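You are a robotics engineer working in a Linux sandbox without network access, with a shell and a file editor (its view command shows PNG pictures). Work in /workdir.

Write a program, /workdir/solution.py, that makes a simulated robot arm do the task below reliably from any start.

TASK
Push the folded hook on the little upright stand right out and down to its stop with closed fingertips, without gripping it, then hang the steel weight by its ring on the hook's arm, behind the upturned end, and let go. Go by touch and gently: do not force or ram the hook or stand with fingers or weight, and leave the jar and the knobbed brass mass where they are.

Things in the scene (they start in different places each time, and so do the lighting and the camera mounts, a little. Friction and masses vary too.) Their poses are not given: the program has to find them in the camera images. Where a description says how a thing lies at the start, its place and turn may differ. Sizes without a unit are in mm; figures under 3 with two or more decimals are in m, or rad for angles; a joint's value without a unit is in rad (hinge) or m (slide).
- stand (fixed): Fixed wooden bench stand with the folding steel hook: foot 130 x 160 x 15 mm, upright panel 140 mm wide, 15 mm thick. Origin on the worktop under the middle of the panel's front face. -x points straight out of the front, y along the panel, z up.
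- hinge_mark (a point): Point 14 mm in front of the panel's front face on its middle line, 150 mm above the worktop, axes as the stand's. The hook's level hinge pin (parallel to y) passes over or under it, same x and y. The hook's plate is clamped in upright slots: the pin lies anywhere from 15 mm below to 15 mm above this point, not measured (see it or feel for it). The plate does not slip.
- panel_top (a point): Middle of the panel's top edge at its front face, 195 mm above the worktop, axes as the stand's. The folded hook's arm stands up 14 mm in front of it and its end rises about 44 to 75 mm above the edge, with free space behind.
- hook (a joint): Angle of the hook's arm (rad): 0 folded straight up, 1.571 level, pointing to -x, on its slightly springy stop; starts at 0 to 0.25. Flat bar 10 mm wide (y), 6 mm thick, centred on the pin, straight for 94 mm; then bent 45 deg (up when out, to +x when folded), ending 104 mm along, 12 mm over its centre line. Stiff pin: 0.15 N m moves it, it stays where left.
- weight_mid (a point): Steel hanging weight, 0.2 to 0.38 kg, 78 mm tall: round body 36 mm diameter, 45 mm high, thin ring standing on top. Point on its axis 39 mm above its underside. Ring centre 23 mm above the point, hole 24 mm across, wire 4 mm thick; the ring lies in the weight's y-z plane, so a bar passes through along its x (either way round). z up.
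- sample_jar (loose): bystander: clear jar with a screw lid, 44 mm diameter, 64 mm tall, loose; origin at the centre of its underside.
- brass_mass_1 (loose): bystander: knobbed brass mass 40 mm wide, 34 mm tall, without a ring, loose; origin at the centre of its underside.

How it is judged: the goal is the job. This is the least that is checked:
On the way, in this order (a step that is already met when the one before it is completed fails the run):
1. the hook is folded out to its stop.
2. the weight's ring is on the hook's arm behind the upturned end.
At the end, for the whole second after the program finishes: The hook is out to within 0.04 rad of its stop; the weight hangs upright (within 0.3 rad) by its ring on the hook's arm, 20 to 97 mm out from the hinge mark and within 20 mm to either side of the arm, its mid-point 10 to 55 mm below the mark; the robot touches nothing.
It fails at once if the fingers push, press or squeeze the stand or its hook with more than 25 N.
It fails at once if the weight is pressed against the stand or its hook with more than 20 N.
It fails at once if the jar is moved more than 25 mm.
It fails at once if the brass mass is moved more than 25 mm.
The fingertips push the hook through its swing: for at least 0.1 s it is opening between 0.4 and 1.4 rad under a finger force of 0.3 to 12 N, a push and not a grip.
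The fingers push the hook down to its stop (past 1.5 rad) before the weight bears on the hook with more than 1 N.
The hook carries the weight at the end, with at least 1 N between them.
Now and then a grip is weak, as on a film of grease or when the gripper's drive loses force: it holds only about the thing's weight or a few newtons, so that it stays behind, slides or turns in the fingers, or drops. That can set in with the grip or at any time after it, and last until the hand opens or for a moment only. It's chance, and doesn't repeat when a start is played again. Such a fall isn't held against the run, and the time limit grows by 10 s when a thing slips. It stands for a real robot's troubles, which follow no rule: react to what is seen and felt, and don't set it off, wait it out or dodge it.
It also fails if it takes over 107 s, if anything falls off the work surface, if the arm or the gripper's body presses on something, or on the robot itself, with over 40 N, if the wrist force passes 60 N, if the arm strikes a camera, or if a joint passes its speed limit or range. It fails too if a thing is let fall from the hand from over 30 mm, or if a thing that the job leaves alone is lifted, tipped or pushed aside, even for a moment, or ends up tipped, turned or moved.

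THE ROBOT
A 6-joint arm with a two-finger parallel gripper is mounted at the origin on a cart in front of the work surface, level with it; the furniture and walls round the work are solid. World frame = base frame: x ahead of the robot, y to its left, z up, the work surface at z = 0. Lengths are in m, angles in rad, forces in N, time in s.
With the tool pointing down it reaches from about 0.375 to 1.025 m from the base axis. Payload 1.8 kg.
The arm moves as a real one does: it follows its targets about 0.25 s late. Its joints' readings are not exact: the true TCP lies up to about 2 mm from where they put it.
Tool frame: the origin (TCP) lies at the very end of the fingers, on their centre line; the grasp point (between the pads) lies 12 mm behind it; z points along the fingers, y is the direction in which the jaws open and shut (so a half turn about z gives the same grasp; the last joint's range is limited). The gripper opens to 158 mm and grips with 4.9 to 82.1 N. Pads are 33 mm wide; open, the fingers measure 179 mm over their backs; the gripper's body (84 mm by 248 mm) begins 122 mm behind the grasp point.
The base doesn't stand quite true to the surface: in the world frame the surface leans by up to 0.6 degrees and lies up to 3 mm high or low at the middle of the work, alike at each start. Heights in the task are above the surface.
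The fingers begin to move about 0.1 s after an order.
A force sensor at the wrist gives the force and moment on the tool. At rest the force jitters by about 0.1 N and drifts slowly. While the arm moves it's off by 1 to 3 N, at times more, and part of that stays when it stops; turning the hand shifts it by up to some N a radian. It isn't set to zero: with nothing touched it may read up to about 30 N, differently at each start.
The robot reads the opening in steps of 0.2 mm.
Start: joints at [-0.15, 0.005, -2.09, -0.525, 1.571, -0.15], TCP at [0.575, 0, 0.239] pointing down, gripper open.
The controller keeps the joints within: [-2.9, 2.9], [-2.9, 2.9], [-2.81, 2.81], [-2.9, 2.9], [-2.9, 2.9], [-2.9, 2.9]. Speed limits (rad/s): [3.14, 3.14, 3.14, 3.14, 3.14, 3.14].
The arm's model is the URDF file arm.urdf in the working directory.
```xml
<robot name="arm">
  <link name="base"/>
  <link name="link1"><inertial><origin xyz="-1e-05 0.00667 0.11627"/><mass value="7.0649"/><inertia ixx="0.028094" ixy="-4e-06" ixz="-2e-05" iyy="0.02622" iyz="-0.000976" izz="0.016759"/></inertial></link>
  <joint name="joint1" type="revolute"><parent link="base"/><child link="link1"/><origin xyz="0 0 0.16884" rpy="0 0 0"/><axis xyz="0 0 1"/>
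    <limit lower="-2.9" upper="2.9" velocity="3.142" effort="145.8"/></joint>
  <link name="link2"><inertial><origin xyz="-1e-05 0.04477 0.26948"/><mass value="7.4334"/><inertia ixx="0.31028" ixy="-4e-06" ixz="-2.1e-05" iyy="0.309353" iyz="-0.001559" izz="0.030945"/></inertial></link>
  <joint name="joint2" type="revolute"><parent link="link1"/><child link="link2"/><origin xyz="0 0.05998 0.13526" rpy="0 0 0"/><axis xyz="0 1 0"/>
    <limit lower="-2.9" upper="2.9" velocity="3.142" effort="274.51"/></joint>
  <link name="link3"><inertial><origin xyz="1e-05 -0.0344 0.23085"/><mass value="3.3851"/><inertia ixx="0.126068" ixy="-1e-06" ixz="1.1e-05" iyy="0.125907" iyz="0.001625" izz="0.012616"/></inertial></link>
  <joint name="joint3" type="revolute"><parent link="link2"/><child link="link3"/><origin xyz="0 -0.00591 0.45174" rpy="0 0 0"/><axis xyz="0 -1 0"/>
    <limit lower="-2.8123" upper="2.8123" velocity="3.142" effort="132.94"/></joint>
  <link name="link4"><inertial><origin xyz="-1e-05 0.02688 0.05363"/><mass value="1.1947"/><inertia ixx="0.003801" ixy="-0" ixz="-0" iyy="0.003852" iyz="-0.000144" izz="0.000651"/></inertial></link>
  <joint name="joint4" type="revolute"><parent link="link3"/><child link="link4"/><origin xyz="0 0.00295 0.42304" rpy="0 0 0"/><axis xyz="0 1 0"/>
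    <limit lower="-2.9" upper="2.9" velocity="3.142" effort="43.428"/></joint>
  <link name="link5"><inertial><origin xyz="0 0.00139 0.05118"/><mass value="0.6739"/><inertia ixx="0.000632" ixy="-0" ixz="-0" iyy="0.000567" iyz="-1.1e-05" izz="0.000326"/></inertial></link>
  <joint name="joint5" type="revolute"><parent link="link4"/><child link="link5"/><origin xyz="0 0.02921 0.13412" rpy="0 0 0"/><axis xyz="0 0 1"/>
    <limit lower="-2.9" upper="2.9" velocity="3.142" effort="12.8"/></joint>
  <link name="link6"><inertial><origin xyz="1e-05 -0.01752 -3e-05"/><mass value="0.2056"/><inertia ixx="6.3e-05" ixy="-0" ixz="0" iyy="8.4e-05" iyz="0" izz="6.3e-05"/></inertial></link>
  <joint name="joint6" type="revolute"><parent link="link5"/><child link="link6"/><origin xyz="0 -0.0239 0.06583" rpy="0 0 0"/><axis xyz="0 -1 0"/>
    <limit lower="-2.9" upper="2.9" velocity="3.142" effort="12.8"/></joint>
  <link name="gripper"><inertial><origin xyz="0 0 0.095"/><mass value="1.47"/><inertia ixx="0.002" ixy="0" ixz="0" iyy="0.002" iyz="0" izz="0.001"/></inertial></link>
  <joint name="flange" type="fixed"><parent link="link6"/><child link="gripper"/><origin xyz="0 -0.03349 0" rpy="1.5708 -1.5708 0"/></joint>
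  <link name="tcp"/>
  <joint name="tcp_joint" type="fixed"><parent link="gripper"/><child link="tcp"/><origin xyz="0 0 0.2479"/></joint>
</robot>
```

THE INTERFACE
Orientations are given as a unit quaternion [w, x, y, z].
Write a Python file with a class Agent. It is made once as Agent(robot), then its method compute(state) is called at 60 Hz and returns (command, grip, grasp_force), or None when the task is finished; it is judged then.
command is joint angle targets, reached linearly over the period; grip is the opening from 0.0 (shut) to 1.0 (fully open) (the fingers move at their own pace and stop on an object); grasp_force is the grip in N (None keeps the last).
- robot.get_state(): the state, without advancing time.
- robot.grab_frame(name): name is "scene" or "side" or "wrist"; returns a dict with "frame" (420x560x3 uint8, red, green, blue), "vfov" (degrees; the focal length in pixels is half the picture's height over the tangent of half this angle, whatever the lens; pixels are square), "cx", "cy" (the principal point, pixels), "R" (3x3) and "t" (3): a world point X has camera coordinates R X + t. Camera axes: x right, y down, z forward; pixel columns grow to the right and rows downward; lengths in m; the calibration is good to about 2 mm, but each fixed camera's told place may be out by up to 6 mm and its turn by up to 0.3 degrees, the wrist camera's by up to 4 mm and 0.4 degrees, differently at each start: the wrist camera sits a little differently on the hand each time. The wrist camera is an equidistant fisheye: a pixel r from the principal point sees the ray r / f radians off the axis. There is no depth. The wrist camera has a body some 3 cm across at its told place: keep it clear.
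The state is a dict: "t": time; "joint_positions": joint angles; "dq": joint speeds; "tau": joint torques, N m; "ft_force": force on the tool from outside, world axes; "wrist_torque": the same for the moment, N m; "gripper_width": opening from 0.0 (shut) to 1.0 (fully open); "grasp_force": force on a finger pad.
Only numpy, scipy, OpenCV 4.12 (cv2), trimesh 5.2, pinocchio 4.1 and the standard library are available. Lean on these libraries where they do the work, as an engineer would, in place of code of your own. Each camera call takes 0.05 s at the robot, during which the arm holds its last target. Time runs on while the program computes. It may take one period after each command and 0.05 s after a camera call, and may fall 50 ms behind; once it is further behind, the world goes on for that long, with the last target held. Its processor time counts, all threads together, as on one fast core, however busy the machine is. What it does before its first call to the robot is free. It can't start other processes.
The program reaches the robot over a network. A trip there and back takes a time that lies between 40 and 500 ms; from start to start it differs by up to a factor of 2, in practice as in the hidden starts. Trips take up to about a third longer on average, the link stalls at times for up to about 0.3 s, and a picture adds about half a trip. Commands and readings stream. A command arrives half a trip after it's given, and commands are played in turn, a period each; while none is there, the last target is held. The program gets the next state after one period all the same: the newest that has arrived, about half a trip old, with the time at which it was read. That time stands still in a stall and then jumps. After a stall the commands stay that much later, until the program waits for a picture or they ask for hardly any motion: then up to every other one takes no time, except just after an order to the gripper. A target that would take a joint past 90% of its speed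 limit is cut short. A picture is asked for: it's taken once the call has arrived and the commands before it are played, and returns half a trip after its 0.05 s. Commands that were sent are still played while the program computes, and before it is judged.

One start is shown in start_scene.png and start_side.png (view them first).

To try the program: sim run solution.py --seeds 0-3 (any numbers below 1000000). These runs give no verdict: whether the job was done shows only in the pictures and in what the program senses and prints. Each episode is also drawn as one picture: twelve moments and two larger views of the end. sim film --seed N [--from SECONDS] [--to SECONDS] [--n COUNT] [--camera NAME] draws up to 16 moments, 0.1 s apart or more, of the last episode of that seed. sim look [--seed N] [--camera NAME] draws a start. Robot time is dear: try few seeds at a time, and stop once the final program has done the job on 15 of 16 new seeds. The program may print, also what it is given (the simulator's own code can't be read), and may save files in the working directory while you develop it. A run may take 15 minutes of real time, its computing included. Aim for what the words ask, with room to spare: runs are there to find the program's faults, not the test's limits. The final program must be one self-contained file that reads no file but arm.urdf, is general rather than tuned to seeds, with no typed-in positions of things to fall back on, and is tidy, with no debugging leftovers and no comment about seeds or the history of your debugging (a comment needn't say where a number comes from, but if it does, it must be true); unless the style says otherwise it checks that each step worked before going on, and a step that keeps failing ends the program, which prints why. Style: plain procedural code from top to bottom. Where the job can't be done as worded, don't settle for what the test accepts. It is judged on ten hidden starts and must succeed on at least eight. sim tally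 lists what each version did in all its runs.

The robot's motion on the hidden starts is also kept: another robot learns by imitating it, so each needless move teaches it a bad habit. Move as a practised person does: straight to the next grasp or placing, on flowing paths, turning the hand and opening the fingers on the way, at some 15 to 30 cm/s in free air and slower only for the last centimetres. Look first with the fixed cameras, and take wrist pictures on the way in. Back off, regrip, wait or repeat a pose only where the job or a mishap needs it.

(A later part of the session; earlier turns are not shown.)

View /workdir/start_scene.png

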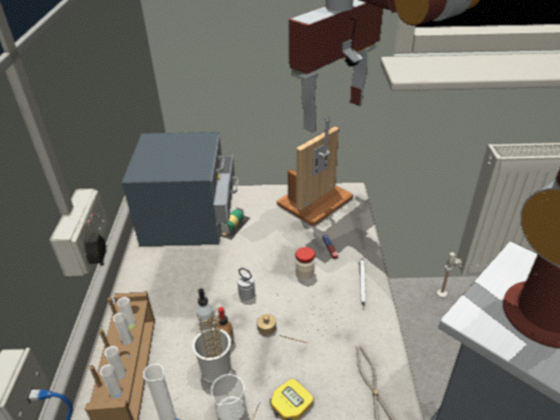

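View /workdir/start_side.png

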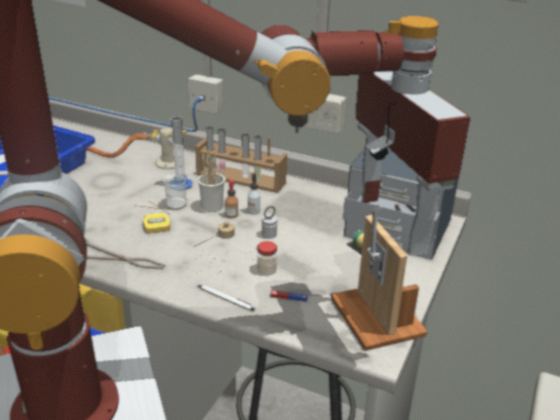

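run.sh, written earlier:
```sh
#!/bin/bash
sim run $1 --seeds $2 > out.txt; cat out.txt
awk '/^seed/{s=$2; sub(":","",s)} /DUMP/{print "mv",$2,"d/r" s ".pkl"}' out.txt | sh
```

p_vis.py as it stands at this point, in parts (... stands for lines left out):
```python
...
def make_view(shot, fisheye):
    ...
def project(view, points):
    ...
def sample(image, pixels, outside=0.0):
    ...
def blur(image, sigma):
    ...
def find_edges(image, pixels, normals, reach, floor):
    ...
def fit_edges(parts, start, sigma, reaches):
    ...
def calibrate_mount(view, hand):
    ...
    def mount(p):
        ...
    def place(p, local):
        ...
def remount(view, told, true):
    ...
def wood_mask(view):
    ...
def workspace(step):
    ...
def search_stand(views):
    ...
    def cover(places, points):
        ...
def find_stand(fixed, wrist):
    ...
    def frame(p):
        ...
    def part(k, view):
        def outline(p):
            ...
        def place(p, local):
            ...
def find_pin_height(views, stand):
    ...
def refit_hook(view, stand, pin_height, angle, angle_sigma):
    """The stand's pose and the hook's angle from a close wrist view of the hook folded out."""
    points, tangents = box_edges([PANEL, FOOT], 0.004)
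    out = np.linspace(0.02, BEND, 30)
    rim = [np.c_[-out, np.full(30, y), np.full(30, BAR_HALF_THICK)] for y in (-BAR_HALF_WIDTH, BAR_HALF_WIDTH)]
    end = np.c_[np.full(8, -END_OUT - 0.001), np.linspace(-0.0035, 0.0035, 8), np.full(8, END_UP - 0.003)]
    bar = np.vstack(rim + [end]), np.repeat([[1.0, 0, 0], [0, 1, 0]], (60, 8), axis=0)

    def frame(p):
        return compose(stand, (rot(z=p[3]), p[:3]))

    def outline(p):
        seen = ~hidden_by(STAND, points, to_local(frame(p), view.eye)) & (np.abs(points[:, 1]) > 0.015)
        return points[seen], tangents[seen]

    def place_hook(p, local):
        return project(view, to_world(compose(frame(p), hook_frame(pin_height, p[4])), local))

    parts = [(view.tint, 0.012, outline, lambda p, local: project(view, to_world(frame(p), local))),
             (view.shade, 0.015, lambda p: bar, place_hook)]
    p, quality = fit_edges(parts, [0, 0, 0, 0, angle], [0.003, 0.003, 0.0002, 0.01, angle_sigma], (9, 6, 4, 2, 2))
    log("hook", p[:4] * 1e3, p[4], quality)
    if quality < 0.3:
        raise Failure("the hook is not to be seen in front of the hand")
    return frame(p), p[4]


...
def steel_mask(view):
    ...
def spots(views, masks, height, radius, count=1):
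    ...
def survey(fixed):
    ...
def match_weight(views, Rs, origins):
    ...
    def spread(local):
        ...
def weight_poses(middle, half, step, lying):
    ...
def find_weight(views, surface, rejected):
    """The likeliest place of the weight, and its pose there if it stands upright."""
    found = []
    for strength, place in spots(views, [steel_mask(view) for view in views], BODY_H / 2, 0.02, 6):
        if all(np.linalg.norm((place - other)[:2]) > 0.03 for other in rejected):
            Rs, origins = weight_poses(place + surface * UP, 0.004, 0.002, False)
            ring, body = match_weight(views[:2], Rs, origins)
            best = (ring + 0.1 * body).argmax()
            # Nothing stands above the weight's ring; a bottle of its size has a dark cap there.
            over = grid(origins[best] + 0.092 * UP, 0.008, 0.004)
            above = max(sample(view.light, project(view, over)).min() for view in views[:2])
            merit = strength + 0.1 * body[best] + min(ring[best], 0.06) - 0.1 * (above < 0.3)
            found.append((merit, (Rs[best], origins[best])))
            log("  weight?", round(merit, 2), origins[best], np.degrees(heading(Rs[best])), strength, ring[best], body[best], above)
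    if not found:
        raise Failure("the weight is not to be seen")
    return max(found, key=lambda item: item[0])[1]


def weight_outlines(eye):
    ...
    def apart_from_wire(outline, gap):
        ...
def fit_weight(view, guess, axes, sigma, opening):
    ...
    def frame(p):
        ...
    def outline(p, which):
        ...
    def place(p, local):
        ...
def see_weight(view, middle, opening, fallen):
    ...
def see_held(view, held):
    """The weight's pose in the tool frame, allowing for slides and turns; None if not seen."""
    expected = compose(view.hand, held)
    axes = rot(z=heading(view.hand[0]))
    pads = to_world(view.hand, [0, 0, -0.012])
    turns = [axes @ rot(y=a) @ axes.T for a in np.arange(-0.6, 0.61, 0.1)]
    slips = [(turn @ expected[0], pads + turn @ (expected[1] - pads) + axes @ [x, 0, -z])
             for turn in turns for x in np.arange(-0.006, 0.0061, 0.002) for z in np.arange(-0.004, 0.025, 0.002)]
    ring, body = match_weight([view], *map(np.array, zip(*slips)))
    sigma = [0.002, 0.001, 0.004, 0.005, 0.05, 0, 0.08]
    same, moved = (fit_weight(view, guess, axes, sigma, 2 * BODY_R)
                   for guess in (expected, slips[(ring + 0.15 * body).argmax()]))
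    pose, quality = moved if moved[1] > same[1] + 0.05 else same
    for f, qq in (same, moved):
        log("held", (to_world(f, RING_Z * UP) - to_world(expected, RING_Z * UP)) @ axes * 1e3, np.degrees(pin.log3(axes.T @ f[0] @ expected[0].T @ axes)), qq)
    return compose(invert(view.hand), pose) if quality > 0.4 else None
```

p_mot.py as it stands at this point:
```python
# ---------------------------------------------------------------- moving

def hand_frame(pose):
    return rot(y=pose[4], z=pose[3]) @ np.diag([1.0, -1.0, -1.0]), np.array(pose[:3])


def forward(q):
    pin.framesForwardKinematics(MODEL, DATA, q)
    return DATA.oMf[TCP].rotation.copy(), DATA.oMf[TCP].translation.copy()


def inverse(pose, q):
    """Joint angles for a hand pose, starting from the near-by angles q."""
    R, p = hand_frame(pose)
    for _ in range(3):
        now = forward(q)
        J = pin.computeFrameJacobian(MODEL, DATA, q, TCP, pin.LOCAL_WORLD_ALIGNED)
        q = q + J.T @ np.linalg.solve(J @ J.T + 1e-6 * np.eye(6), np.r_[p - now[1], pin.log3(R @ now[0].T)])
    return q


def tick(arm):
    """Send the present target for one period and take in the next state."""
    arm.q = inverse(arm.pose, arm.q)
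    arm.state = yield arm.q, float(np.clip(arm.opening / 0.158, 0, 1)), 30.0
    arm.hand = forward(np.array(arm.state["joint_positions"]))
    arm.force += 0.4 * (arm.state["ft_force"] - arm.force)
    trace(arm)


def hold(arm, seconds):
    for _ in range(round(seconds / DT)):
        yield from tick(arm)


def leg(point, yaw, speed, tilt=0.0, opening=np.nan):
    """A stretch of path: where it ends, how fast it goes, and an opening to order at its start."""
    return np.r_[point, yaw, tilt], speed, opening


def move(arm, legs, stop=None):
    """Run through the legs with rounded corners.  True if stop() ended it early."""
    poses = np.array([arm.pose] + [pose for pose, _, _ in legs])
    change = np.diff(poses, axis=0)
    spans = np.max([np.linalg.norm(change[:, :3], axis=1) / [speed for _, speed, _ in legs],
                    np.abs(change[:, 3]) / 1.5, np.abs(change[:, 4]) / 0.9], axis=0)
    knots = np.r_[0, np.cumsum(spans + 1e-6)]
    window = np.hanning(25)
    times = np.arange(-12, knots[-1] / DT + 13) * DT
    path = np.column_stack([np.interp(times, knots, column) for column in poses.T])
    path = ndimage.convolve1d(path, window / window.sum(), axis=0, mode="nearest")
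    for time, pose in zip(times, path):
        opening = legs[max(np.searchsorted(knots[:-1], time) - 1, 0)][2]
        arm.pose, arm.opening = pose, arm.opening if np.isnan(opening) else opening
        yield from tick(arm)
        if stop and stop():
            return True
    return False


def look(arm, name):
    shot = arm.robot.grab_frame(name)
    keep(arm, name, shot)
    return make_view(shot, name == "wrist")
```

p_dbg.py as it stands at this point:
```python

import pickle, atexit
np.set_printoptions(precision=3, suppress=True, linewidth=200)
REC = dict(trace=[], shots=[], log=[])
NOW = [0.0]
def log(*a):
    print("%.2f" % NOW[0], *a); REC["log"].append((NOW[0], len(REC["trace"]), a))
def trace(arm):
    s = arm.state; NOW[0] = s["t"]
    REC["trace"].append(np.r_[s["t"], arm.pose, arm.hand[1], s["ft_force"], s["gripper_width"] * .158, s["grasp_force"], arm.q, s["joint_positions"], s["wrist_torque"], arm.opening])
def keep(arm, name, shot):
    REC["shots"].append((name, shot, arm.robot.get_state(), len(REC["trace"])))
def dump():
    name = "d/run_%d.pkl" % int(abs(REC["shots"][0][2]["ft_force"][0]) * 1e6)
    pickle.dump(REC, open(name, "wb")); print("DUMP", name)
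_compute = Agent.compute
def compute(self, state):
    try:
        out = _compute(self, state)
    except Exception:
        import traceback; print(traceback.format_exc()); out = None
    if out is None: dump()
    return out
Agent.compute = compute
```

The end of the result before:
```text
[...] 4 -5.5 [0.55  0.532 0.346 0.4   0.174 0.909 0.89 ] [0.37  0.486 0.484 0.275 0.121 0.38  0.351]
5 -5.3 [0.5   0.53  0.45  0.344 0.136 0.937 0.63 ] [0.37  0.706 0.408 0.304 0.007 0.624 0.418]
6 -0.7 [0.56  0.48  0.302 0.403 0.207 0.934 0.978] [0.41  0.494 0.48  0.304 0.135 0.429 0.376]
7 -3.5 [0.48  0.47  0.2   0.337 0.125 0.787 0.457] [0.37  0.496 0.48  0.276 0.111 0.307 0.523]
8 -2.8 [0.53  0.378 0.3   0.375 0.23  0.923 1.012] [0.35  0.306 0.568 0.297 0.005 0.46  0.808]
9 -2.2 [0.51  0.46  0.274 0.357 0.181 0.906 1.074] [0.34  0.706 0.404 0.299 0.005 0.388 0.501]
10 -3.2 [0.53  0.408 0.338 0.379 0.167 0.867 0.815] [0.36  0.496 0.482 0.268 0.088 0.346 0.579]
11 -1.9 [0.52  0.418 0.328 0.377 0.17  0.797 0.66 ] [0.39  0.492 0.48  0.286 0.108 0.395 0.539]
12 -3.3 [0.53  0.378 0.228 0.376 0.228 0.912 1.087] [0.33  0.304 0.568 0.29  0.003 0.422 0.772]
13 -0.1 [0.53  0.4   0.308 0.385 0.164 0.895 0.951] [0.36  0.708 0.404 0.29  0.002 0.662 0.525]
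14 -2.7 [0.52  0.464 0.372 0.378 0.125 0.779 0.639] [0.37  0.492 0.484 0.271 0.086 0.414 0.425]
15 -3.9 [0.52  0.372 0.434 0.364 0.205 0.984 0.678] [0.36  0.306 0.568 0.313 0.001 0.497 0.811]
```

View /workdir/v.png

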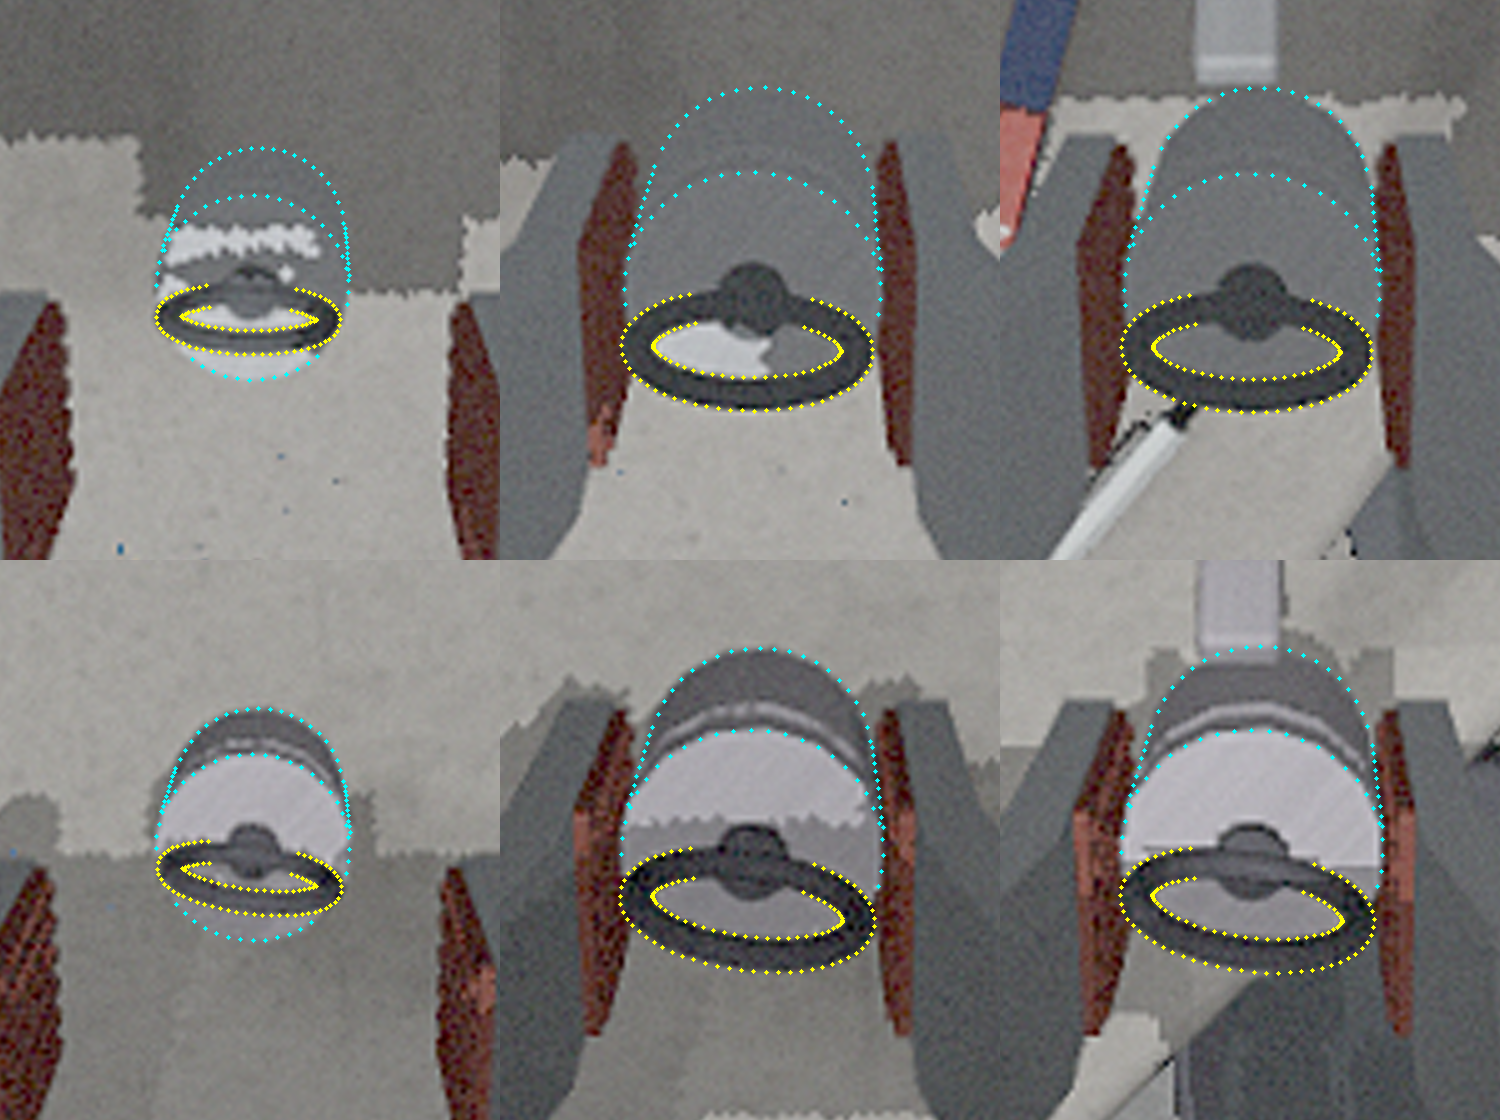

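```bash
cd /workdir; python3 - <<'E'
v=open('p_vis.py').read()
v=v.replace("np.full(8, -END_OUT - 0.001), np.linspace(-0.0035, 0.0035, 8), np.full(8, END_UP - 0.003)","np.full(8, -END_OUT - 0.002), np.linspace(-0.0035, 0.0035, 8), np.full(8, END_UP - 0.004)")
v=v.replace('''            # Nothing stands above the weight's ring; a bottle of its size has a dark cap there.
            over = grid(origins[best] + 0.092 * UP, 0.008, 0.004)
            above = max(sample(view.light, project(view, over)).min() for view in views[:2])
            merit = strength + 0.1 * body[best] + min(ring[best], 0.06) - 0.1 * (above < 0.3)
''','''            merit = strength + 0.2 * body[best] + min(ring[best], 0.06)
''').replace(", body[best], above)",", body[best])").replace("BODY_H / 2, 0.02, 6)","BODY_H / 2, 0.02, 5)")
v=v.replace('''    sigma = [0.002, 0.001, 0.004, 0.005, 0.05, 0, 0.08]
    same, moved = (fit_weight(view, guess, axes, sigma, 2 * BODY_R)
                   for guess in (expected, slips[(ring + 0.15 * body).argmax()]))
''','''    likeliest = slips[(ring + 0.15 * body).argmax()]
    same = fit_weight(view, expected, axes, [0.0015, 0.001, 0.002, 0.005, 0.03, 0, 0.08], 2 * BODY_R)
    moved = fit_weight(view, likeliest, axes, [0.004, 0.001, 0.008, 0.005, 0.1, 0, 0.08], 2 * BODY_R)
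''')
open('p_vis.py','w').write(v)
E
cat > p_mot.py <<'E'
# ---------------------------------------------------------------- moving and feeling

def hand_frame(pose):
    return rot(y=pose[4], z=pose[3]) @ np.diag([1.0, -1.0, -1.0]), np.array(pose[:3])


def forward(q):
    pin.framesForwardKinematics(MODEL, DATA, np.array(q))
    return DATA.oMf[TCP].rotation.copy(), DATA.oMf[TCP].translation.copy()


def inverse(pose, q, steps=3):
    """Joint angles for a hand pose, starting from the near-by angles q."""
    R, p = hand_frame(pose)
    for _ in range(steps):
        now = forward(q)
        J = pin.computeFrameJacobian(MODEL, DATA, q, TCP, pin.LOCAL_WORLD_ALIGNED)
        dq = J.T @ np.linalg.solve(J @ J.T + 1e-6 * np.eye(6), np.r_[p - now[1], pin.log3(R @ now[0].T)])
        q = q + dq / max(1, np.abs(dq).max() / 0.3)
    return q


def tick(arm):
    """Send the present target for one period and take in the next state."""
    arm.q = inverse(arm.pose, arm.q)
    state = yield arm.q, arm.opening / FULL_OPENING, GRIP_FORCE
    arm.elapsed, arm.time = state["t"] - arm.time, state["t"]
    arm.hand = forward(state["joint_positions"])
    arm.width = state["gripper_width"] * FULL_OPENING
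    arm.feel.append(np.r_[state["ft_force"], state["grasp_force"]])
    trace(arm, state)


def change(arm):
    """Rise of the wrist force (x, y, z) and the pad force over the last half second; free of drift."""
    return np.mean(arm.feel[-2:], axis=0) - np.mean(arm.feel[-36:][:12], axis=0)


def bumped(arm, limit=9.0):
    return np.linalg.norm(change(arm)[:3]) > limit


def wait(arm, seconds, until=None):
    """Hold the target.  True if until() came true in time."""
    for _ in range(round(seconds / DT)):
        yield from tick(arm)
        if until and until():
            return True
    return False


def leg(pose, speed, opening=None):
    """A stretch of path: where it ends, how fast it goes, and an opening to order at its start."""
    return np.array(pose, float), speed, opening


def raised(pose, by):
    return pose + by * np.eye(5)[2]


def at_height(pose, z):
    return raised(pose, z - pose[2])


def move(arm, legs, stop=None):
    """Run through the legs with rounded corners.  True if stop() ended it early."""
    poses = np.array([arm.pose] + [pose for pose, _, _ in legs])
    steps = np.diff(poses, axis=0)
    spans = np.max([np.linalg.norm(steps[:, :3], axis=1) / [speed for _, speed, _ in legs],
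                    np.abs(steps[:, 3]) / 1.6, np.abs(steps[:, 4]) / 0.9], axis=0)
    knots = np.r_[0, np.cumsum(spans + 1e-6)]
    window = np.hanning(23)
    times = np.arange(-10, knots[-1] / DT + 11) * DT
    path = np.column_stack([np.interp(times, knots, column) for column in poses.T])
    path = ndimage.convolve1d(path, window / window.sum(), axis=0, mode="nearest")
    for time, arm.pose in zip(times, path):
        opening = legs[max(np.searchsorted(knots[:-1], time) - 1, 0)][2]
        if opening is not None:
            arm.opening = opening
        yield from tick(arm)
        if stop and stop():
            return True
    return False


def creep(arm, velocity, lowest, felt):
    """Move on slowly until felt(), or False at the lowest height.  Stands still while the link does."""
    while arm.pose[2] > lowest:
        arm.pose = arm.pose + np.r_[velocity, 0, 0] * min(arm.elapsed, 2 * DT)
        yield from tick(arm)
        if felt():
            return True
    return (yield from wait(arm, 0.6, felt))


def recoil(arm, offset):
    """Drop what is left of the motion: aim at once for where the hand is, plus an offset."""
    goal = np.r_[arm.hand[1] + offset, arm.pose[3:]]
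    for arm.pose in np.linspace(arm.pose, goal, 2 + int(np.linalg.norm(goal - arm.pose) / 0.005))[1:]:
        yield from tick(arm)


def arrived(arm):
    return np.linalg.norm(arm.hand[1] - arm.pose[:3]) < 0.002


def look(arm, name):
    shot = arm.robot.grab_frame(name)
    keep(arm, name, shot)
    view = make_view(shot, name == "wrist")
    return remount(view, *arm.mount) if name == "wrist" and arm.mount else view


# ---------------------------------------------------------------- choosing how to hold the weight

def obstacles(scene, weight_place=None):
    """Points the hand has to keep clear of, the hook folded out among them."""
    hook = compose(scene.stand, hook_frame(scene.pin_height))
    bar = [((-BEND, -BAR_HALF_WIDTH, -BAR_HALF_THICK), (0, BAR_HALF_WIDTH, BAR_HALF_THICK)),
           ((-END_OUT - 0.002, -BAR_HALF_WIDTH, 0), (-BEND, BAR_HALF_WIDTH, END_UP))]
    local = to_local(scene.stand, scene.clutter)
    other = (np.abs(local[:, 0]) > 0.1) | (np.abs(local[:, 1]) > 0.1)
    if weight_place is not None:
        other &= np.linalg.norm((scene.clutter - weight_place)[:, :2], axis=1) > 0.03
    return np.vstack([scene.clutter[other], scene.bystanders, to_world(hook, box_edges(bar, 0.006)[0]),
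                      to_world(scene.stand, box_edges(STAND, 0.008)[0])])


def clearance(arm, pose, points):
    """The least gap between the points and the open hand, at the pose and on the way down to it."""
    points = points[np.linalg.norm(points[:, :2] - pose[:2], axis=1) < (0.35 if pose[4] else 0.16)]
    boxes = HAND_BODY + finger_boxes(PRE_OPENING)
    gap = 0.03
    for lift in (0, 0.04, 0.08):
        local = to_local(hand_frame(raised(pose, lift)), points)
        for low, high in boxes:
            outside = np.maximum(low - local, local - high)
            gap = np.min(np.linalg.norm(np.maximum(outside, 0), axis=1) + np.minimum(outside.max(1), 0), initial=gap)
    if abs(pose[4]) > 0.1:  # leaning brings the wrist down as well
        q = inverse(pose, arm.q, 15)
        forward(q)
        for joint in (4, 5, 6):
            centre = DATA.oMi[joint].translation
            gap = min(gap, np.min(np.linalg.norm(points - centre, axis=1), initial=centre[2] - 0.03) - WRIST_R)
        gap = min(gap, np.min(MODEL.upperPositionLimit - np.abs(q)) - 0.1)
    return gap


def first_clear(arm, options, points):
    """The first of the hand poses with room to spare, else the one with most room; and that room."""
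    best = options[0], -1.0
    for pose in options:
        gap = clearance(arm, pose, points)
        if gap > best[1] + 0.001:
            best = pose, gap
        if gap > 0.008:
            break
    return best


def gripping(point, yaw, tilt):
    """The hand pose that has its grasp point at the point."""
    return np.r_[point + 0.012 * hand_frame([0, 0, 0, yaw, tilt])[0][:, 2], yaw, tilt]


def holding(held, spot, point, facing):
    """The hand pose that holds the weight upright, its ring square to facing, its spot at the point."""
    tilt = np.arctan2(-held[0][0, 2], -held[0][2, 2])
    skew = heading(hand_frame([0, 0, 0, 0, tilt])[0] @ held[0])
    yaw = nearest_half_turn(facing - skew, facing)
    return np.r_[point - hand_frame([0, 0, 0, yaw, tilt])[0] @ to_world(held, spot), yaw, tilt]


def threadable(held):
    """Whether the hook, going through the ring, passes between the fingers."""
    ring = to_world(held, RING_Z * UP)
    pose = holding(held, RING_Z * UP, np.zeros(3), 0.0)
    reach = (abs(ring[0]) + 0.018) / np.cos(pose[4])
    return abs(pose[4]) < 0.55 and ring[2] < -0.022 and reach * abs(np.tan(pose[3])) < 0.0095


def choose_grasp(arm, scene, weight, near_yaw):
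    """A clear grasp: one that suits the hook if there is one, else one to move the weight with."""
    R, origin = weight
    if R[2, 2] < 0.5:  # lying: lean over the ring end, so that the hand can stand it up
        along = np.arctan2(R[1, 2], R[0, 2])
        yaw = nearest_half_turn(along, near_yaw)
        options = [gripping(to_world(weight, z * UP) + 0.006 * UP, yaw, lean * np.sign(np.cos(yaw - along)))
                   for z in (0.028, 0.034) for lean in (0.8, 0.65, 0.95, 0.5)]
    else:
        ways = itertools.product(np.radians(np.arange(-90, 90, 10)), (0, -0.25, 0.25, -0.45, 0.45), (0.028, 0.04))
        options = []
        for skew, tilt, z in sorted(ways, key=lambda w: abs(w[0]) + 1.5 * abs(w[1]) + 20 * w[2]):
            options.append(gripping(origin + z * UP, nearest_half_turn(heading(R) + skew, near_yaw), tilt))
        options.sort(key=lambda pose: not threadable(compose(invert(hand_frame(pose)), weight)))
    pose, gap = first_clear(arm, options, obstacles(scene, to_world(weight, BODY_H / 2 * UP)))
    log("grasp", pose, gap, [k for k, o in enumerate(options) if o is pose])
    return pose, gap


def choose_set_down(arm, scene, held):
    """The hand pose that stands the weight on the nearest bare place from where it can be taken again."""
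    points = obstacles(scene)
    facing = heading(scene.stand[0])
    places = scene.bare[np.argsort(np.linalg.norm(scene.bare - arm.pose[:3], axis=1))]
    for place in places[::2][:150] + scene.surface * UP:
        if clearance(arm, gripping(place + 0.028 * UP, facing, 0), points) > 0.015:
            pose = holding(held, np.zeros(3), place, facing)
            for turn in (0, np.pi) if abs(pose[4]) > 0.3 else (0,):
                turned = holding(held, np.zeros(3), place, facing + turn * np.sign(0.4 - pose[3]))
                if clearance(arm, turned, points) > 0.015:
                    return turned
    raise Failure("there is no clear place to set the weight down")


E
cat > p_job.py <<'E'
# ---------------------------------------------------------------- the steps

def on_stand(scene, x, y, z, yaw, tilt=0.0):
    return np.r_[to_world(scene.stand, [x, y, z]), yaw, tilt]


def fold_out_hook(arm, scene, yaw):
    """Reach behind the hook, sweep it out with the back of a closed finger, and feel for its stop."""
    def pushing(angle, radius):
        x, _, z = to_world(hook_frame(scene.pin_height, angle), [-radius, 0, BAR_HALF_THICK])
        return on_stand(scene, x + TIP_THICK, 0, z, yaw)

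    def at_stop():
        rise = change(arm)
        return rise[2] > 4 or (rise[2] > 1 and rise[3] > 0.4)

    level = pushing(np.pi / 2, 0.078)[2]
    over = on_stand(scene, 0.028, 0, scene.pin_height + END_OUT + 0.027, yaw)
    clear = at_height(arm.pose, over[2])
    legs = [leg(clear, 0.18), leg(0.8 * clear + 0.2 * over, 0.2), leg(over, 0.2, 0.0),
            leg(on_stand(scene, 0.024, 0, scene.pin_height + 0.082, yaw), 0.16)]
    legs += [leg(pushing(a, 0.08 - 0.005 * a), 0.08) for a in np.linspace(0, np.pi / 2 - 0.2, 12)]
    legs += [leg(pushing(np.pi / 2 - 0.06, 0.072), 0.03)]
    if (yield from move(arm, legs, lambda: bumped(arm))):
        yield from recoil(arm, 0.01 * UP)
        raise Failure("the fingers met something hard on the hook's swing")
    if arm.feel[-1][3] < 0.2:
        raise Failure("the fingers do not feel the hook")

    # Stroking outward while pressing lets the arm give; pressing straight down wedges it by friction.
    stroke = scene.stand[0] @ [-0.0055, 0, -0.0035]
    felt = yield from creep(arm, stroke, level - 0.008, lambda: at_stop() and arm.hand[1][2] < level + 0.009)
    touch = arm.hand[1][2]
    log("stop", felt, (touch - level) * 1e3, change(arm))
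    yield from recoil(arm, 0.006 * UP)
    if not felt:
        raise Failure("the hook's stop was not felt")
    scene.pin_height += touch - level


def beside_hook(scene, pose, toward):
    """A waypoint off the hook's end, on the side of a point, from which the way there is free."""
    x, y, z = to_local(scene.stand, pose[:3])
    return on_stand(scene, x, np.clip(to_local(scene.stand, toward[:3])[1], -0.06, 0.06), z, *pose[3:])


def hover_over(arm, scene, grasp):
    """The lowest pose above a grasp at which the hand can come and turn freely."""
    points = obstacles(scene)
    near = points[np.linalg.norm(points[:, :2] - grasp[:2], axis=1) < 0.055 + 0.1 * abs(grasp[4])]
    return at_height(grasp, max(HOVER + scene.surface, np.max(near[:, 2], initial=0) + 0.02))


def pick_up(arm, scene, weight, fallen):
    """Look at the weight on the way in and grip it.  Its pose in the hand, or None on a miss."""
    grasp, _ = choose_grasp(arm, scene, weight, scene.easy_yaw)
    if fallen:
        grasp = gripping(weight[1], arm.pose[3], 0)
    hover = hover_over(arm, scene, grasp)
    legs = [leg(hover, 0.25, PRE_OPENING)]
    x, y, _ = to_local(scene.stand, arm.pose[:3])
    if x > -0.16 and abs(y) < 0.06:  # leave over the hook's end
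        over = at_height(arm.pose, max(arm.pose[2], scene.stand[1][2] + scene.pin_height + END_UP + 0.022, hover[2]))
        aside = beside_hook(scene, over, hover)
        aside[3:] += 0.25 * (hover - aside)[3:]
        legs = [leg(over, 0.15), leg(aside, 0.25, PRE_OPENING)] + legs
    if (yield from move(arm, legs, lambda: bumped(arm, 15))):
        yield from recoil(arm, 0.01 * UP)
        raise Failure("the hand met something on its way to the weight")

    seen = see_weight(look(arm, "wrist"), weight[1], PRE_OPENING, fallen)
    if seen is None:
        scene.rejected.append(weight[1])
        return None
    grasp, gap = choose_grasp(arm, scene, seen, 0.7 * arm.pose[3] + 0.3 * scene.easy_yaw)
    if gap < 0.001:
        raise Failure("there is no room for the hand at the weight")
    legs = [leg(at_height(grasp, arm.pose[2] - 0.012), 0.15), leg(raised(grasp, 0.04), 0.15), leg(grasp, 0.1)]
    if (yield from move(arm, legs, lambda: bumped(arm, 7))):
        yield from recoil(arm, 0.005 * UP)
        yield from move(arm, [leg(at_height(arm.pose, hover[2]), 0.15)])
        return None

    yield from wait(arm, 0.1)
    arm.opening = 0.0
    yield from wait(arm, 1.5, lambda: arm.feel[-1][3] > 0.5 * GRIP_FORCE or arm.width < 2 * BODY_R + 0.001)
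    log("gripped", arm.width, arm.feel[-1][3], (arm.hand[1] - grasp[:3]) * 1e3)
    if not in_grip(arm):
        yield from let_go(arm, hover[2])
        return None
    R, origin = compose(invert(hand_frame(grasp)), seen)
    return R, origin


def in_grip(arm):
    return abs(arm.width - 2 * BODY_R) < 0.0025


def let_go(arm, height):
    """Open the fingers and rise to the height."""
    arm.opening = PRE_OPENING
    if not (yield from wait(arm, 2.0, lambda: arm.width > 2 * BODY_R + 0.003)):
        raise Failure("the gripper does not open")
    yield from move(arm, [leg(at_height(arm.pose, height), 0.18)])


def set_down(arm, scene, held):
    """Stand the weight on a bare place by touch and let go.  Its pose there."""
    pose = choose_set_down(arm, scene, held)
    height = max(arm.pose[2], HOVER + scene.surface)
    log("set down", pose)
    legs = [leg(at_height(arm.pose, height), 0.15), leg(at_height(pose, height), 0.2),
            leg(raised(pose, 0.03), 0.15), leg(raised(pose, 0.008), 0.06)]
    landed = yield from move(arm, legs, lambda: change(arm)[2] > 7)
    if not landed:
        yield from creep(arm, -0.008 * UP, max(pose[2] - 0.02, scene.surface + 0.006 + 0.014 * abs(pose[4])),
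                         lambda: change(arm)[2] > 2.5 and arm.hand[1][2] < pose[2] + 0.012)
    yield from recoil(arm, 0.001 * UP)
    log("landed", (arm.hand[1][2] - pose[2]) * 1e3)
    yield from let_go(arm, HOVER + scene.surface)
    return compose(hand_frame(pose), held)


def ring_at(scene, held, out, up):
    """The hand pose that has the ring's centre this far out from the pin and above the hook's arm."""
    point = to_world(compose(scene.stand, hook_frame(scene.pin_height, scene.hook_angle)), [-out, 0, up])
    return holding(held, RING_Z * UP, point, heading(scene.stand[0]))


def carry_to_hook(arm, scene, held):
    """Lift the weight over the bystanders and bring it before the hook's end.  False if it is lost."""
    ready = ring_at(scene, held, END_OUT + 0.036, END_UP - 0.002)
    lifted = raised(arm.pose, JAR_H + 0.02)
    aside = beside_hook(scene, ring_at(scene, held, END_OUT + 0.045, END_UP), lifted)
    aside[2] = max(aside[2], lifted[2])
    aside[3:] += 0.15 * (lifted - aside)[3:]
    legs = [leg(raised(arm.pose, 0.012), 0.08), leg(lifted, 0.2), leg(aside, 0.22), leg(ready, 0.15)]
    if (yield from move(arm, legs, lambda: not in_grip(arm) or bumped(arm, 15))):
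        log("lost", arm.width, change(arm), arm.hand[1])
        yield from recoil(arm, 0.005 * UP)
        return False
    return True


def thread_ring(arm, scene, held):
    """Slip the ring over the hook's end and lower it by touch.  True once the hook bears it."""
    resting = BAR_HALF_THICK - np.sqrt((RING_R - WIRE_R) ** 2 - BAR_HALF_WIDTH ** 2)
    route = [ring_at(scene, held, out, up) for out, up in
             ((END_OUT + 0.012, END_UP - 0.003), (END_OUT, END_UP - 0.004), (BEND - 0.003, 0), (0.078, 0),
              (0.068, resting + 0.0045))]
    seated = ring_at(scene, held, 0.068, resting)[2]

    def snagged():
        return bumped(arm, 5) or not in_grip(arm)

    def borne():
        return change(arm)[2] > 2 and arm.hand[1][2] < seated + 0.007

    start = arm.pose
    stopped = yield from move(arm, [leg(*item) for item in zip(route, (0.06, 0.035, 0.03, 0.05, 0.03))], snagged)
    if not stopped:
        stopped = not (yield from creep(arm, -0.0035 * UP, seated - 0.007, lambda: borne() or snagged())) or not borne()
    log("thread", stopped, (arm.hand[1][2] - seated) * 1e3, change(arm), to_local(scene.stand, arm.hand[1]))
    if not stopped:
        arm.opening = PRE_OPENING
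        yield from recoil(arm, 0.002 * UP)
        return True

    yield from recoil(arm, scene.stand[0] @ [-0.003, 0, 0.001])
    yield from wait(arm, 0.3)
    if arm.width < 0.002:
        return False
    now = see_held(look(arm, "wrist"), held) if in_grip(arm) else None
    if now is not None and on_arm(scene, compose(arm.hand, now)):
        return True
    depth = to_local(scene.stand, arm.pose[:3])[0]
    back = [pose for pose in route[::-1] if to_local(scene.stand, pose[:3])[0] < depth] + [start]
    yield from move(arm, [leg(pose, 0.03) for pose in back])
    return False


def on_arm(scene, weight):
    """Whether the hook's arm, behind its bend, runs through the weight's ring."""
    hook = compose(scene.stand, hook_frame(scene.pin_height))
    x, y, z = to_local(hook, to_world(weight, RING_Z * UP))
    log("ring at", np.array([x, y, z]) * 1e3)
    return -BEND + 0.002 < x < -0.02 and np.hypot(y, z) < RING_R


def hangs(view, scene):
    """Whether the wrist view shows the weight hanging on the hook's arm."""
    hook = compose(scene.stand, hook_frame(scene.pin_height))
    turns = [scene.stand[0] @ rot(x=roll, y=pitch, z=yaw) for roll in (-0.1, 0, 0.1)
             for pitch in (-0.15, 0, 0.15) for yaw in np.arange(-0.6, 0.61, 0.2)]
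    rings = to_world(hook, [[-out, 0, -0.008] for out in np.arange(0.03, BEND, 0.002)])
    poses = [(R, ring - RING_Z * R[:, 2]) for R in turns for ring in rings]
    ring, body = match_weight([view], *map(np.array, zip(*poses)))
    pose, quality = fit_weight(view, poses[(ring + 0.15 * body).argmax()], scene.stand[0],
                               [0.003, 0.002, 0.002, 0.05, 0.1, 0, 0.2], PRE_OPENING)
    log("hangs", quality, pose[0][:, 2], np.degrees(heading(scene.stand[0].T @ pose[0])))
    return quality > 0.4 and on_arm(scene, pose)


def hang(arm, scene, held):
    """From the grip to the weight hanging.  (done, the weight's pose if it was set down again)."""
    if not threadable(held):
        return False, (yield from set_down(arm, scene, held))
    if (yield from carry_to_hook(arm, scene, held)):
        for retry in (False, True):
            view = look(arm, "wrist")
            now = see_held(view, held)
            if now is None:
                break
            slipped = np.linalg.norm(to_world(now, RING_Z * UP) - to_world(held, RING_Z * UP)) > 0.005
            held = now
            if slipped:
                break
            scene.stand, scene.hook_angle = refit_hook(view, scene.stand, scene.pin_height, scene.hook_angle,
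                                                       0.1 if retry or scene.snagged else 1e-5)
            if (yield from thread_ring(arm, scene, held)):
                yield from let_go(arm, scene.stand[1][2] + scene.pin_height + END_UP + 0.025)
                return hangs(look(arm, "wrist"), scene), None
            scene.snagged = True
    yield from wait(arm, 0.3)
    if arm.width > 0.002:
        return False, (yield from set_down(arm, scene, held))
    return False, None


def look_for_fallen(arm, scene):
    """Open the hand, lift it out of the way, and search all three views."""
    yield from move(arm, [leg(np.r_[arm.pose[:2], max(arm.pose[2], 0.22), arm.pose[3], 0], 0.2, PRE_OPENING)])
    views = [look(arm, name) for name in ("scene", "side", "wrist")]
    for view, first in zip(views, scene.fixed):
        view.centre = first.centre
    return find_weight(views, scene.surface, scene.rejected)


def job(robot, state):
    hand = forward(state["joint_positions"])
    arm = SimpleNamespace(robot=robot, q=np.array(state["joint_positions"]), time=state["t"], hand=hand, feel=[],
                          pose=np.r_[hand[1], heading(hand[0]), 0], opening=FULL_OPENING, mount=None)
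    scene = SimpleNamespace(hook_angle=np.pi / 2, snagged=False, rejected=[])

    scene.fixed = [look(arm, "scene"), look(arm, "side")]
    wrist = look(arm, "wrist")
    arm.mount = calibrate_mount(wrist, hand)
    scene.stand, scene.pin_height = find_stand(scene.fixed, remount(wrist, *arm.mount))
    scene.surface = scene.stand[1][2]
    weight = find_weight(scene.fixed, scene.surface, scene.rejected)
    clutter, scene.bystanders, scene.bare = survey(scene.fixed)
    scene.clutter = clutter[np.linalg.norm((clutter - weight[1])[:, :2], axis=1) > 0.032]

    # Turn for the push toward the side that the grasp will need.
    facing = heading(scene.stand[0])
    scene.easy_yaw = (facing + np.arctan2(weight[1][1], weight[1][0])) / 2
    grasp, _ = choose_grasp(arm, scene, weight, scene.easy_yaw)
    yield from fold_out_hook(arm, scene, facing + np.copysign(np.pi / 2, grasp[3] - facing))

    fallen = False
    for _ in range(ATTEMPTS):
        held = yield from pick_up(arm, scene, weight, fallen)
        done, weight = (False, None) if held is None else (yield from hang(arm, scene, held))
        if done:
            print("The weight hangs on the hook.")
            return
        fallen = weight is None
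        if fallen:
            weight = yield from look_for_fallen(arm, scene)
    raise Failure(f"the weight was not hung in {ATTEMPTS} tries")


class Agent:
    def __init__(self, robot):
        self.robot = robot
        self.steps = None

    def compute(self, state):
        try:
            if self.steps is None:
                self.steps = job(self.robot, state)
                return next(self.steps)
            return self.steps.send(state)
        except StopIteration:
            return None
        except Failure as why:
            print("Stopped:", why)
            return None
E
sed -i 's/^def trace(arm):/def trace(arm, s):/; s/    s = arm.state; NOW/    NOW/' p_dbg.py
cat > mk.sh <<'E'
cat p_head.py p_vis.py p_mot.py p_job.py p_dbg.py > x.py
E
sh mk.sh; ./run.sh x.py 0,1,7
```

```text
seed 0: ran (20.57 s, 0.36 s of it while the program computed)
  peaks (forces smoothed over 0.04 s; joint_speed as a share of its limit): {'wrist_N': 8.43, 'joint_speed': 0.56}
  printed:
    0.00 mount [ 0.908 -0.637 -0.009 -0.977  3.378  1.772] 0.846839427947998
    0.00 stand [591.838  58.464  -1.541] -13.63219698809838 [ 2.735  2.164 -1.93   2.352] 0.6672238574094584
    0.00   weight? 0.65 [ 0.446  0.256 -0.002] 119.99999999999999 0.4044133 0.16263974 0.9399083
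    0.00   weight? 0.42 [ 0.49   0.482 -0.002] 59.99999999999999 0.27883947 0.09156559 0.40562704
    0.00   weight? 0.31 [ 0.664  0.32  -0.002] 89.99999999999999 0.21814483 0.003895543 0.43935746
    0.00   weight? 0.27 [ 0.306  0.586 -0.002] 140.0 0.21112078 -0.00033068517 0.31709915
    0.00   weight? 0.25 [ 0.782  0.182 -0.002] 59.99999999999999 0.20762374 -0.022124546 0.3424562
    0.00 jar [0.542 0.324 0.   ] brass [0.462 0.4   0.   ] 21574 1404
    0.00 grasp [ 0.446  0.256  0.014 -1.047  0.   ] 0.03 [0]
    6.74 stop True 2.583581378885924 [ 2.535 -0.599  1.37   0.596]
    6.78 grasp [ 0.446  0.256  0.014 -1.047  0.   ] 0.03 [0]
    8.22 see [445.836 257.984  -2.417] [-0.164  1.984 -0.876] 117.85799270879139 [-0.  0.  1.] [np.float64(0.94)]
    8.22 grasp [ 0.446  0.258  0.014 -1.085  0.   ] 0.03 [0]
    10.47 gripped 0.03560103876361794 10.680973148462416 [0.251 0.055 1.088]
    12.21 held [ 0.116  0.293 -0.29 ] [-0.125  0.103  0.146] 0.904482107566691
    12.21 held [-0.1    0.313 -0.779] [-0.116 -0.036  0.129] 0.9066642738621811
    12.21 hook [ 0.2   -0.573 -0.02   1.948] 1.570796326714514 0.7811065581109788
    17.29 thread False -0.7655468044579505 [-0.469 -0.8    2.163 -0.002] [-0.081 -0.     0.105]
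    18.61 hangs 0.875650782315504 [0.009 0.003 1.   ] -0.07200084151657417
    18.61 ring at [-66.985   0.26   -8.398]
    The weight hangs on the hook.
    DUMP d/run_8050955.pkl
seed 1: ran (21.42 s, 0.42 s of it while the program computed)
  peaks (forces smoothed over 0.04 s; joint_speed as a share of its limit): {'wrist_N': 9.38, 'joint_speed': 0.59}
  printed:
    0.00 mount [ 0.435  2.711 -0.445 -1.387  2.926  0.778] 0.8555857385434802
    0.00 stand [584.282 131.963  -2.248] 15.764378581579278 [-0.986  1.111  2.743  2.589] 0.6607185302329014
    0.00   weight? 0.62 [ 0.61   0.374 -0.002] 160.0 0.38036382 0.08763115 0.91883165
    0.00   weight? 0.44 [ 0.672  0.286 -0.002] 59.99999999999999 0.29539394 0.00654233 0.712875
    0.00   weight? 0.42 [ 0.492  0.482 -0.002] 59.99999999999999 0.27763146 0.14181106 0.39374745
    0.00   weight? 0.32 [ 0.31   0.586 -0.002] 119.99999999999999 0.2678508 0.0048371423 0.25723326
    0.00   weight? 0.3 [ 0.788  0.556 -0.002] 50.00000000000001 0.21395831 0.022572257 0.33445227
    0.00 jar [0.53 0.44 0.  ] brass [0.406 0.22  0.   ] 22418 1352
    0.00 grasp [ 0.61   0.374  0.014 -0.524  0.   ] 0.013752042408090581 [1]
    6.26 stop True 3.459384279926647 [ 2.858 -0.336  1.207  0.648]
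    6.29 grasp [ 0.61   0.374  0.014 -0.524  0.   ] 0.013752042408090581 [1]
    8.04 see [612.229 375.232  -3.85 ] [ 2.229  1.232 -1.602] 166.22493178564204 [0. 0. 1.] [np.float64(0.86)]
    8.04 grasp [ 0.612  0.375  0.012 -0.415  0.   ] 0.009429711186992387 [1]
    10.43 gripped 0.03536986318723081 2.8166490462643985 [ 0.516 -0.342  1.481]
    13.11 held [-0.075  0.343 -0.191] [-0.026  0.405  0.188] 0.9107656658040306
    13.11 held [-0.505  0.391 -1.182] [-0.02   0.23   0.153] 0.9101661343795027
    13.11 hook [ 1.001 -0.647 -0.058  0.897] 1.570796328585368 0.7857142857142857
    18.12 thread False -0.3606927339089294 [-0.237 -0.296  2.155 -0.006] [-0.081 -0.001  0.091]
    19.46 hangs 0.8703758741567235 [ 0.011 -0.002  1.   ] -0.4164818137046002
    19.46 ring at [-67.137  -0.009  -8.58 ]
    The weight hangs on the hook.
    DUMP d/run_2377251.pkl
seed 7: ran (20.02 s, 0.38 s of it while the program computed)
  peaks (forces smoothed over 0.04 s; joint_speed as a share of its limit): {'wrist_N': 8.22, 'joint_speed': 0.55}
  printed:
    0.00 mount [-0.064  1.082  0.419 -0.502 -0.038  1.478] 0.8743695794116884
    0.00 stand [576.708  91.107  -3.522] -6.902308096081457 [ 0.675  2.304 -2.227 -1.034] 0.5631032917432919
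    0.00   weight? 0.55 [ 0.47   0.2   -0.004] 119.99999999999999 0.33748987 0.12546492 0.78732824
    0.00   weight? 0.4 [ 0.496  0.48  -0.004] 59.99999999999999 0.27619016 0.11134144 0.306527
    0.00   weight? 0.35 [ 0.306  0.568 -0.004] 170.0 0.2277295 0.011264495 0.5478725
    0.00   weight? 0.33 [ 0.658  0.326 -0.004] 110.0 0.22368404 0.015267199 0.4684227
    0.00   weight? 0.28 [ 0.678  0.356 -0.004] 100.0 0.19815247 0.011249767 0.33999008
    0.00 jar [0.41  0.392 0.   ] brass [0.506 0.324 0.   ] 19967 1191
    0.00 grasp [ 0.47   0.2    0.012 -1.047  0.   ] 0.017616012333464586 [0]
    6.21 stop True 4.004333628306295 [ 0.61  -0.501  1.044  0.465]
    6.24 grasp [ 0.47   0.2    0.012 -1.047  0.   ] 0.017616012333464586 [0]
    7.34 see [468.334 204.913  -4.522] [-1.666  4.913 -0.999] 121.32582014573143 [ 0. -0.  1.] [np.float64(0.89)]
    7.34 grasp [ 0.468  0.205  0.011 -1.024  0.   ] 0.020154971841850562 [0]
    9.56 gripped 0.03560103876361794 11.501441087907551 [ 0.331 -0.121  0.937]
    11.30 held [0.925 0.707 0.713] [-0.155  0.368  0.051] 0.9343363750119542
    11.30 held [1.224 0.664 1.413] [-0.143  0.505  0.052] 0.929055884738878
    11.30 hook [ 1.262  0.855 -0.036  0.835] 1.570796328450548 0.7986236538957147
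    16.78 thread False -1.8160984179348416 [-0.293 -0.294  2.121  0.002] [-0.082 -0.001  0.089]
    18.08 hangs 0.7158663993372637 [0.028 0.071 0.997] -0.1929842526359673
    18.08 ring at [-67.209   0.19   -8.565]
    The weight hangs on the hook.
    DUMP d/run_4382113.pkl
seed 0 drawn, picture: /workdir/pics/film_21_0.png
seed 1 drawn, picture: /workdir/pics/film_21_1.png
seed 7 drawn, picture: /workdir/pics/film_21_7.png
3 run
```

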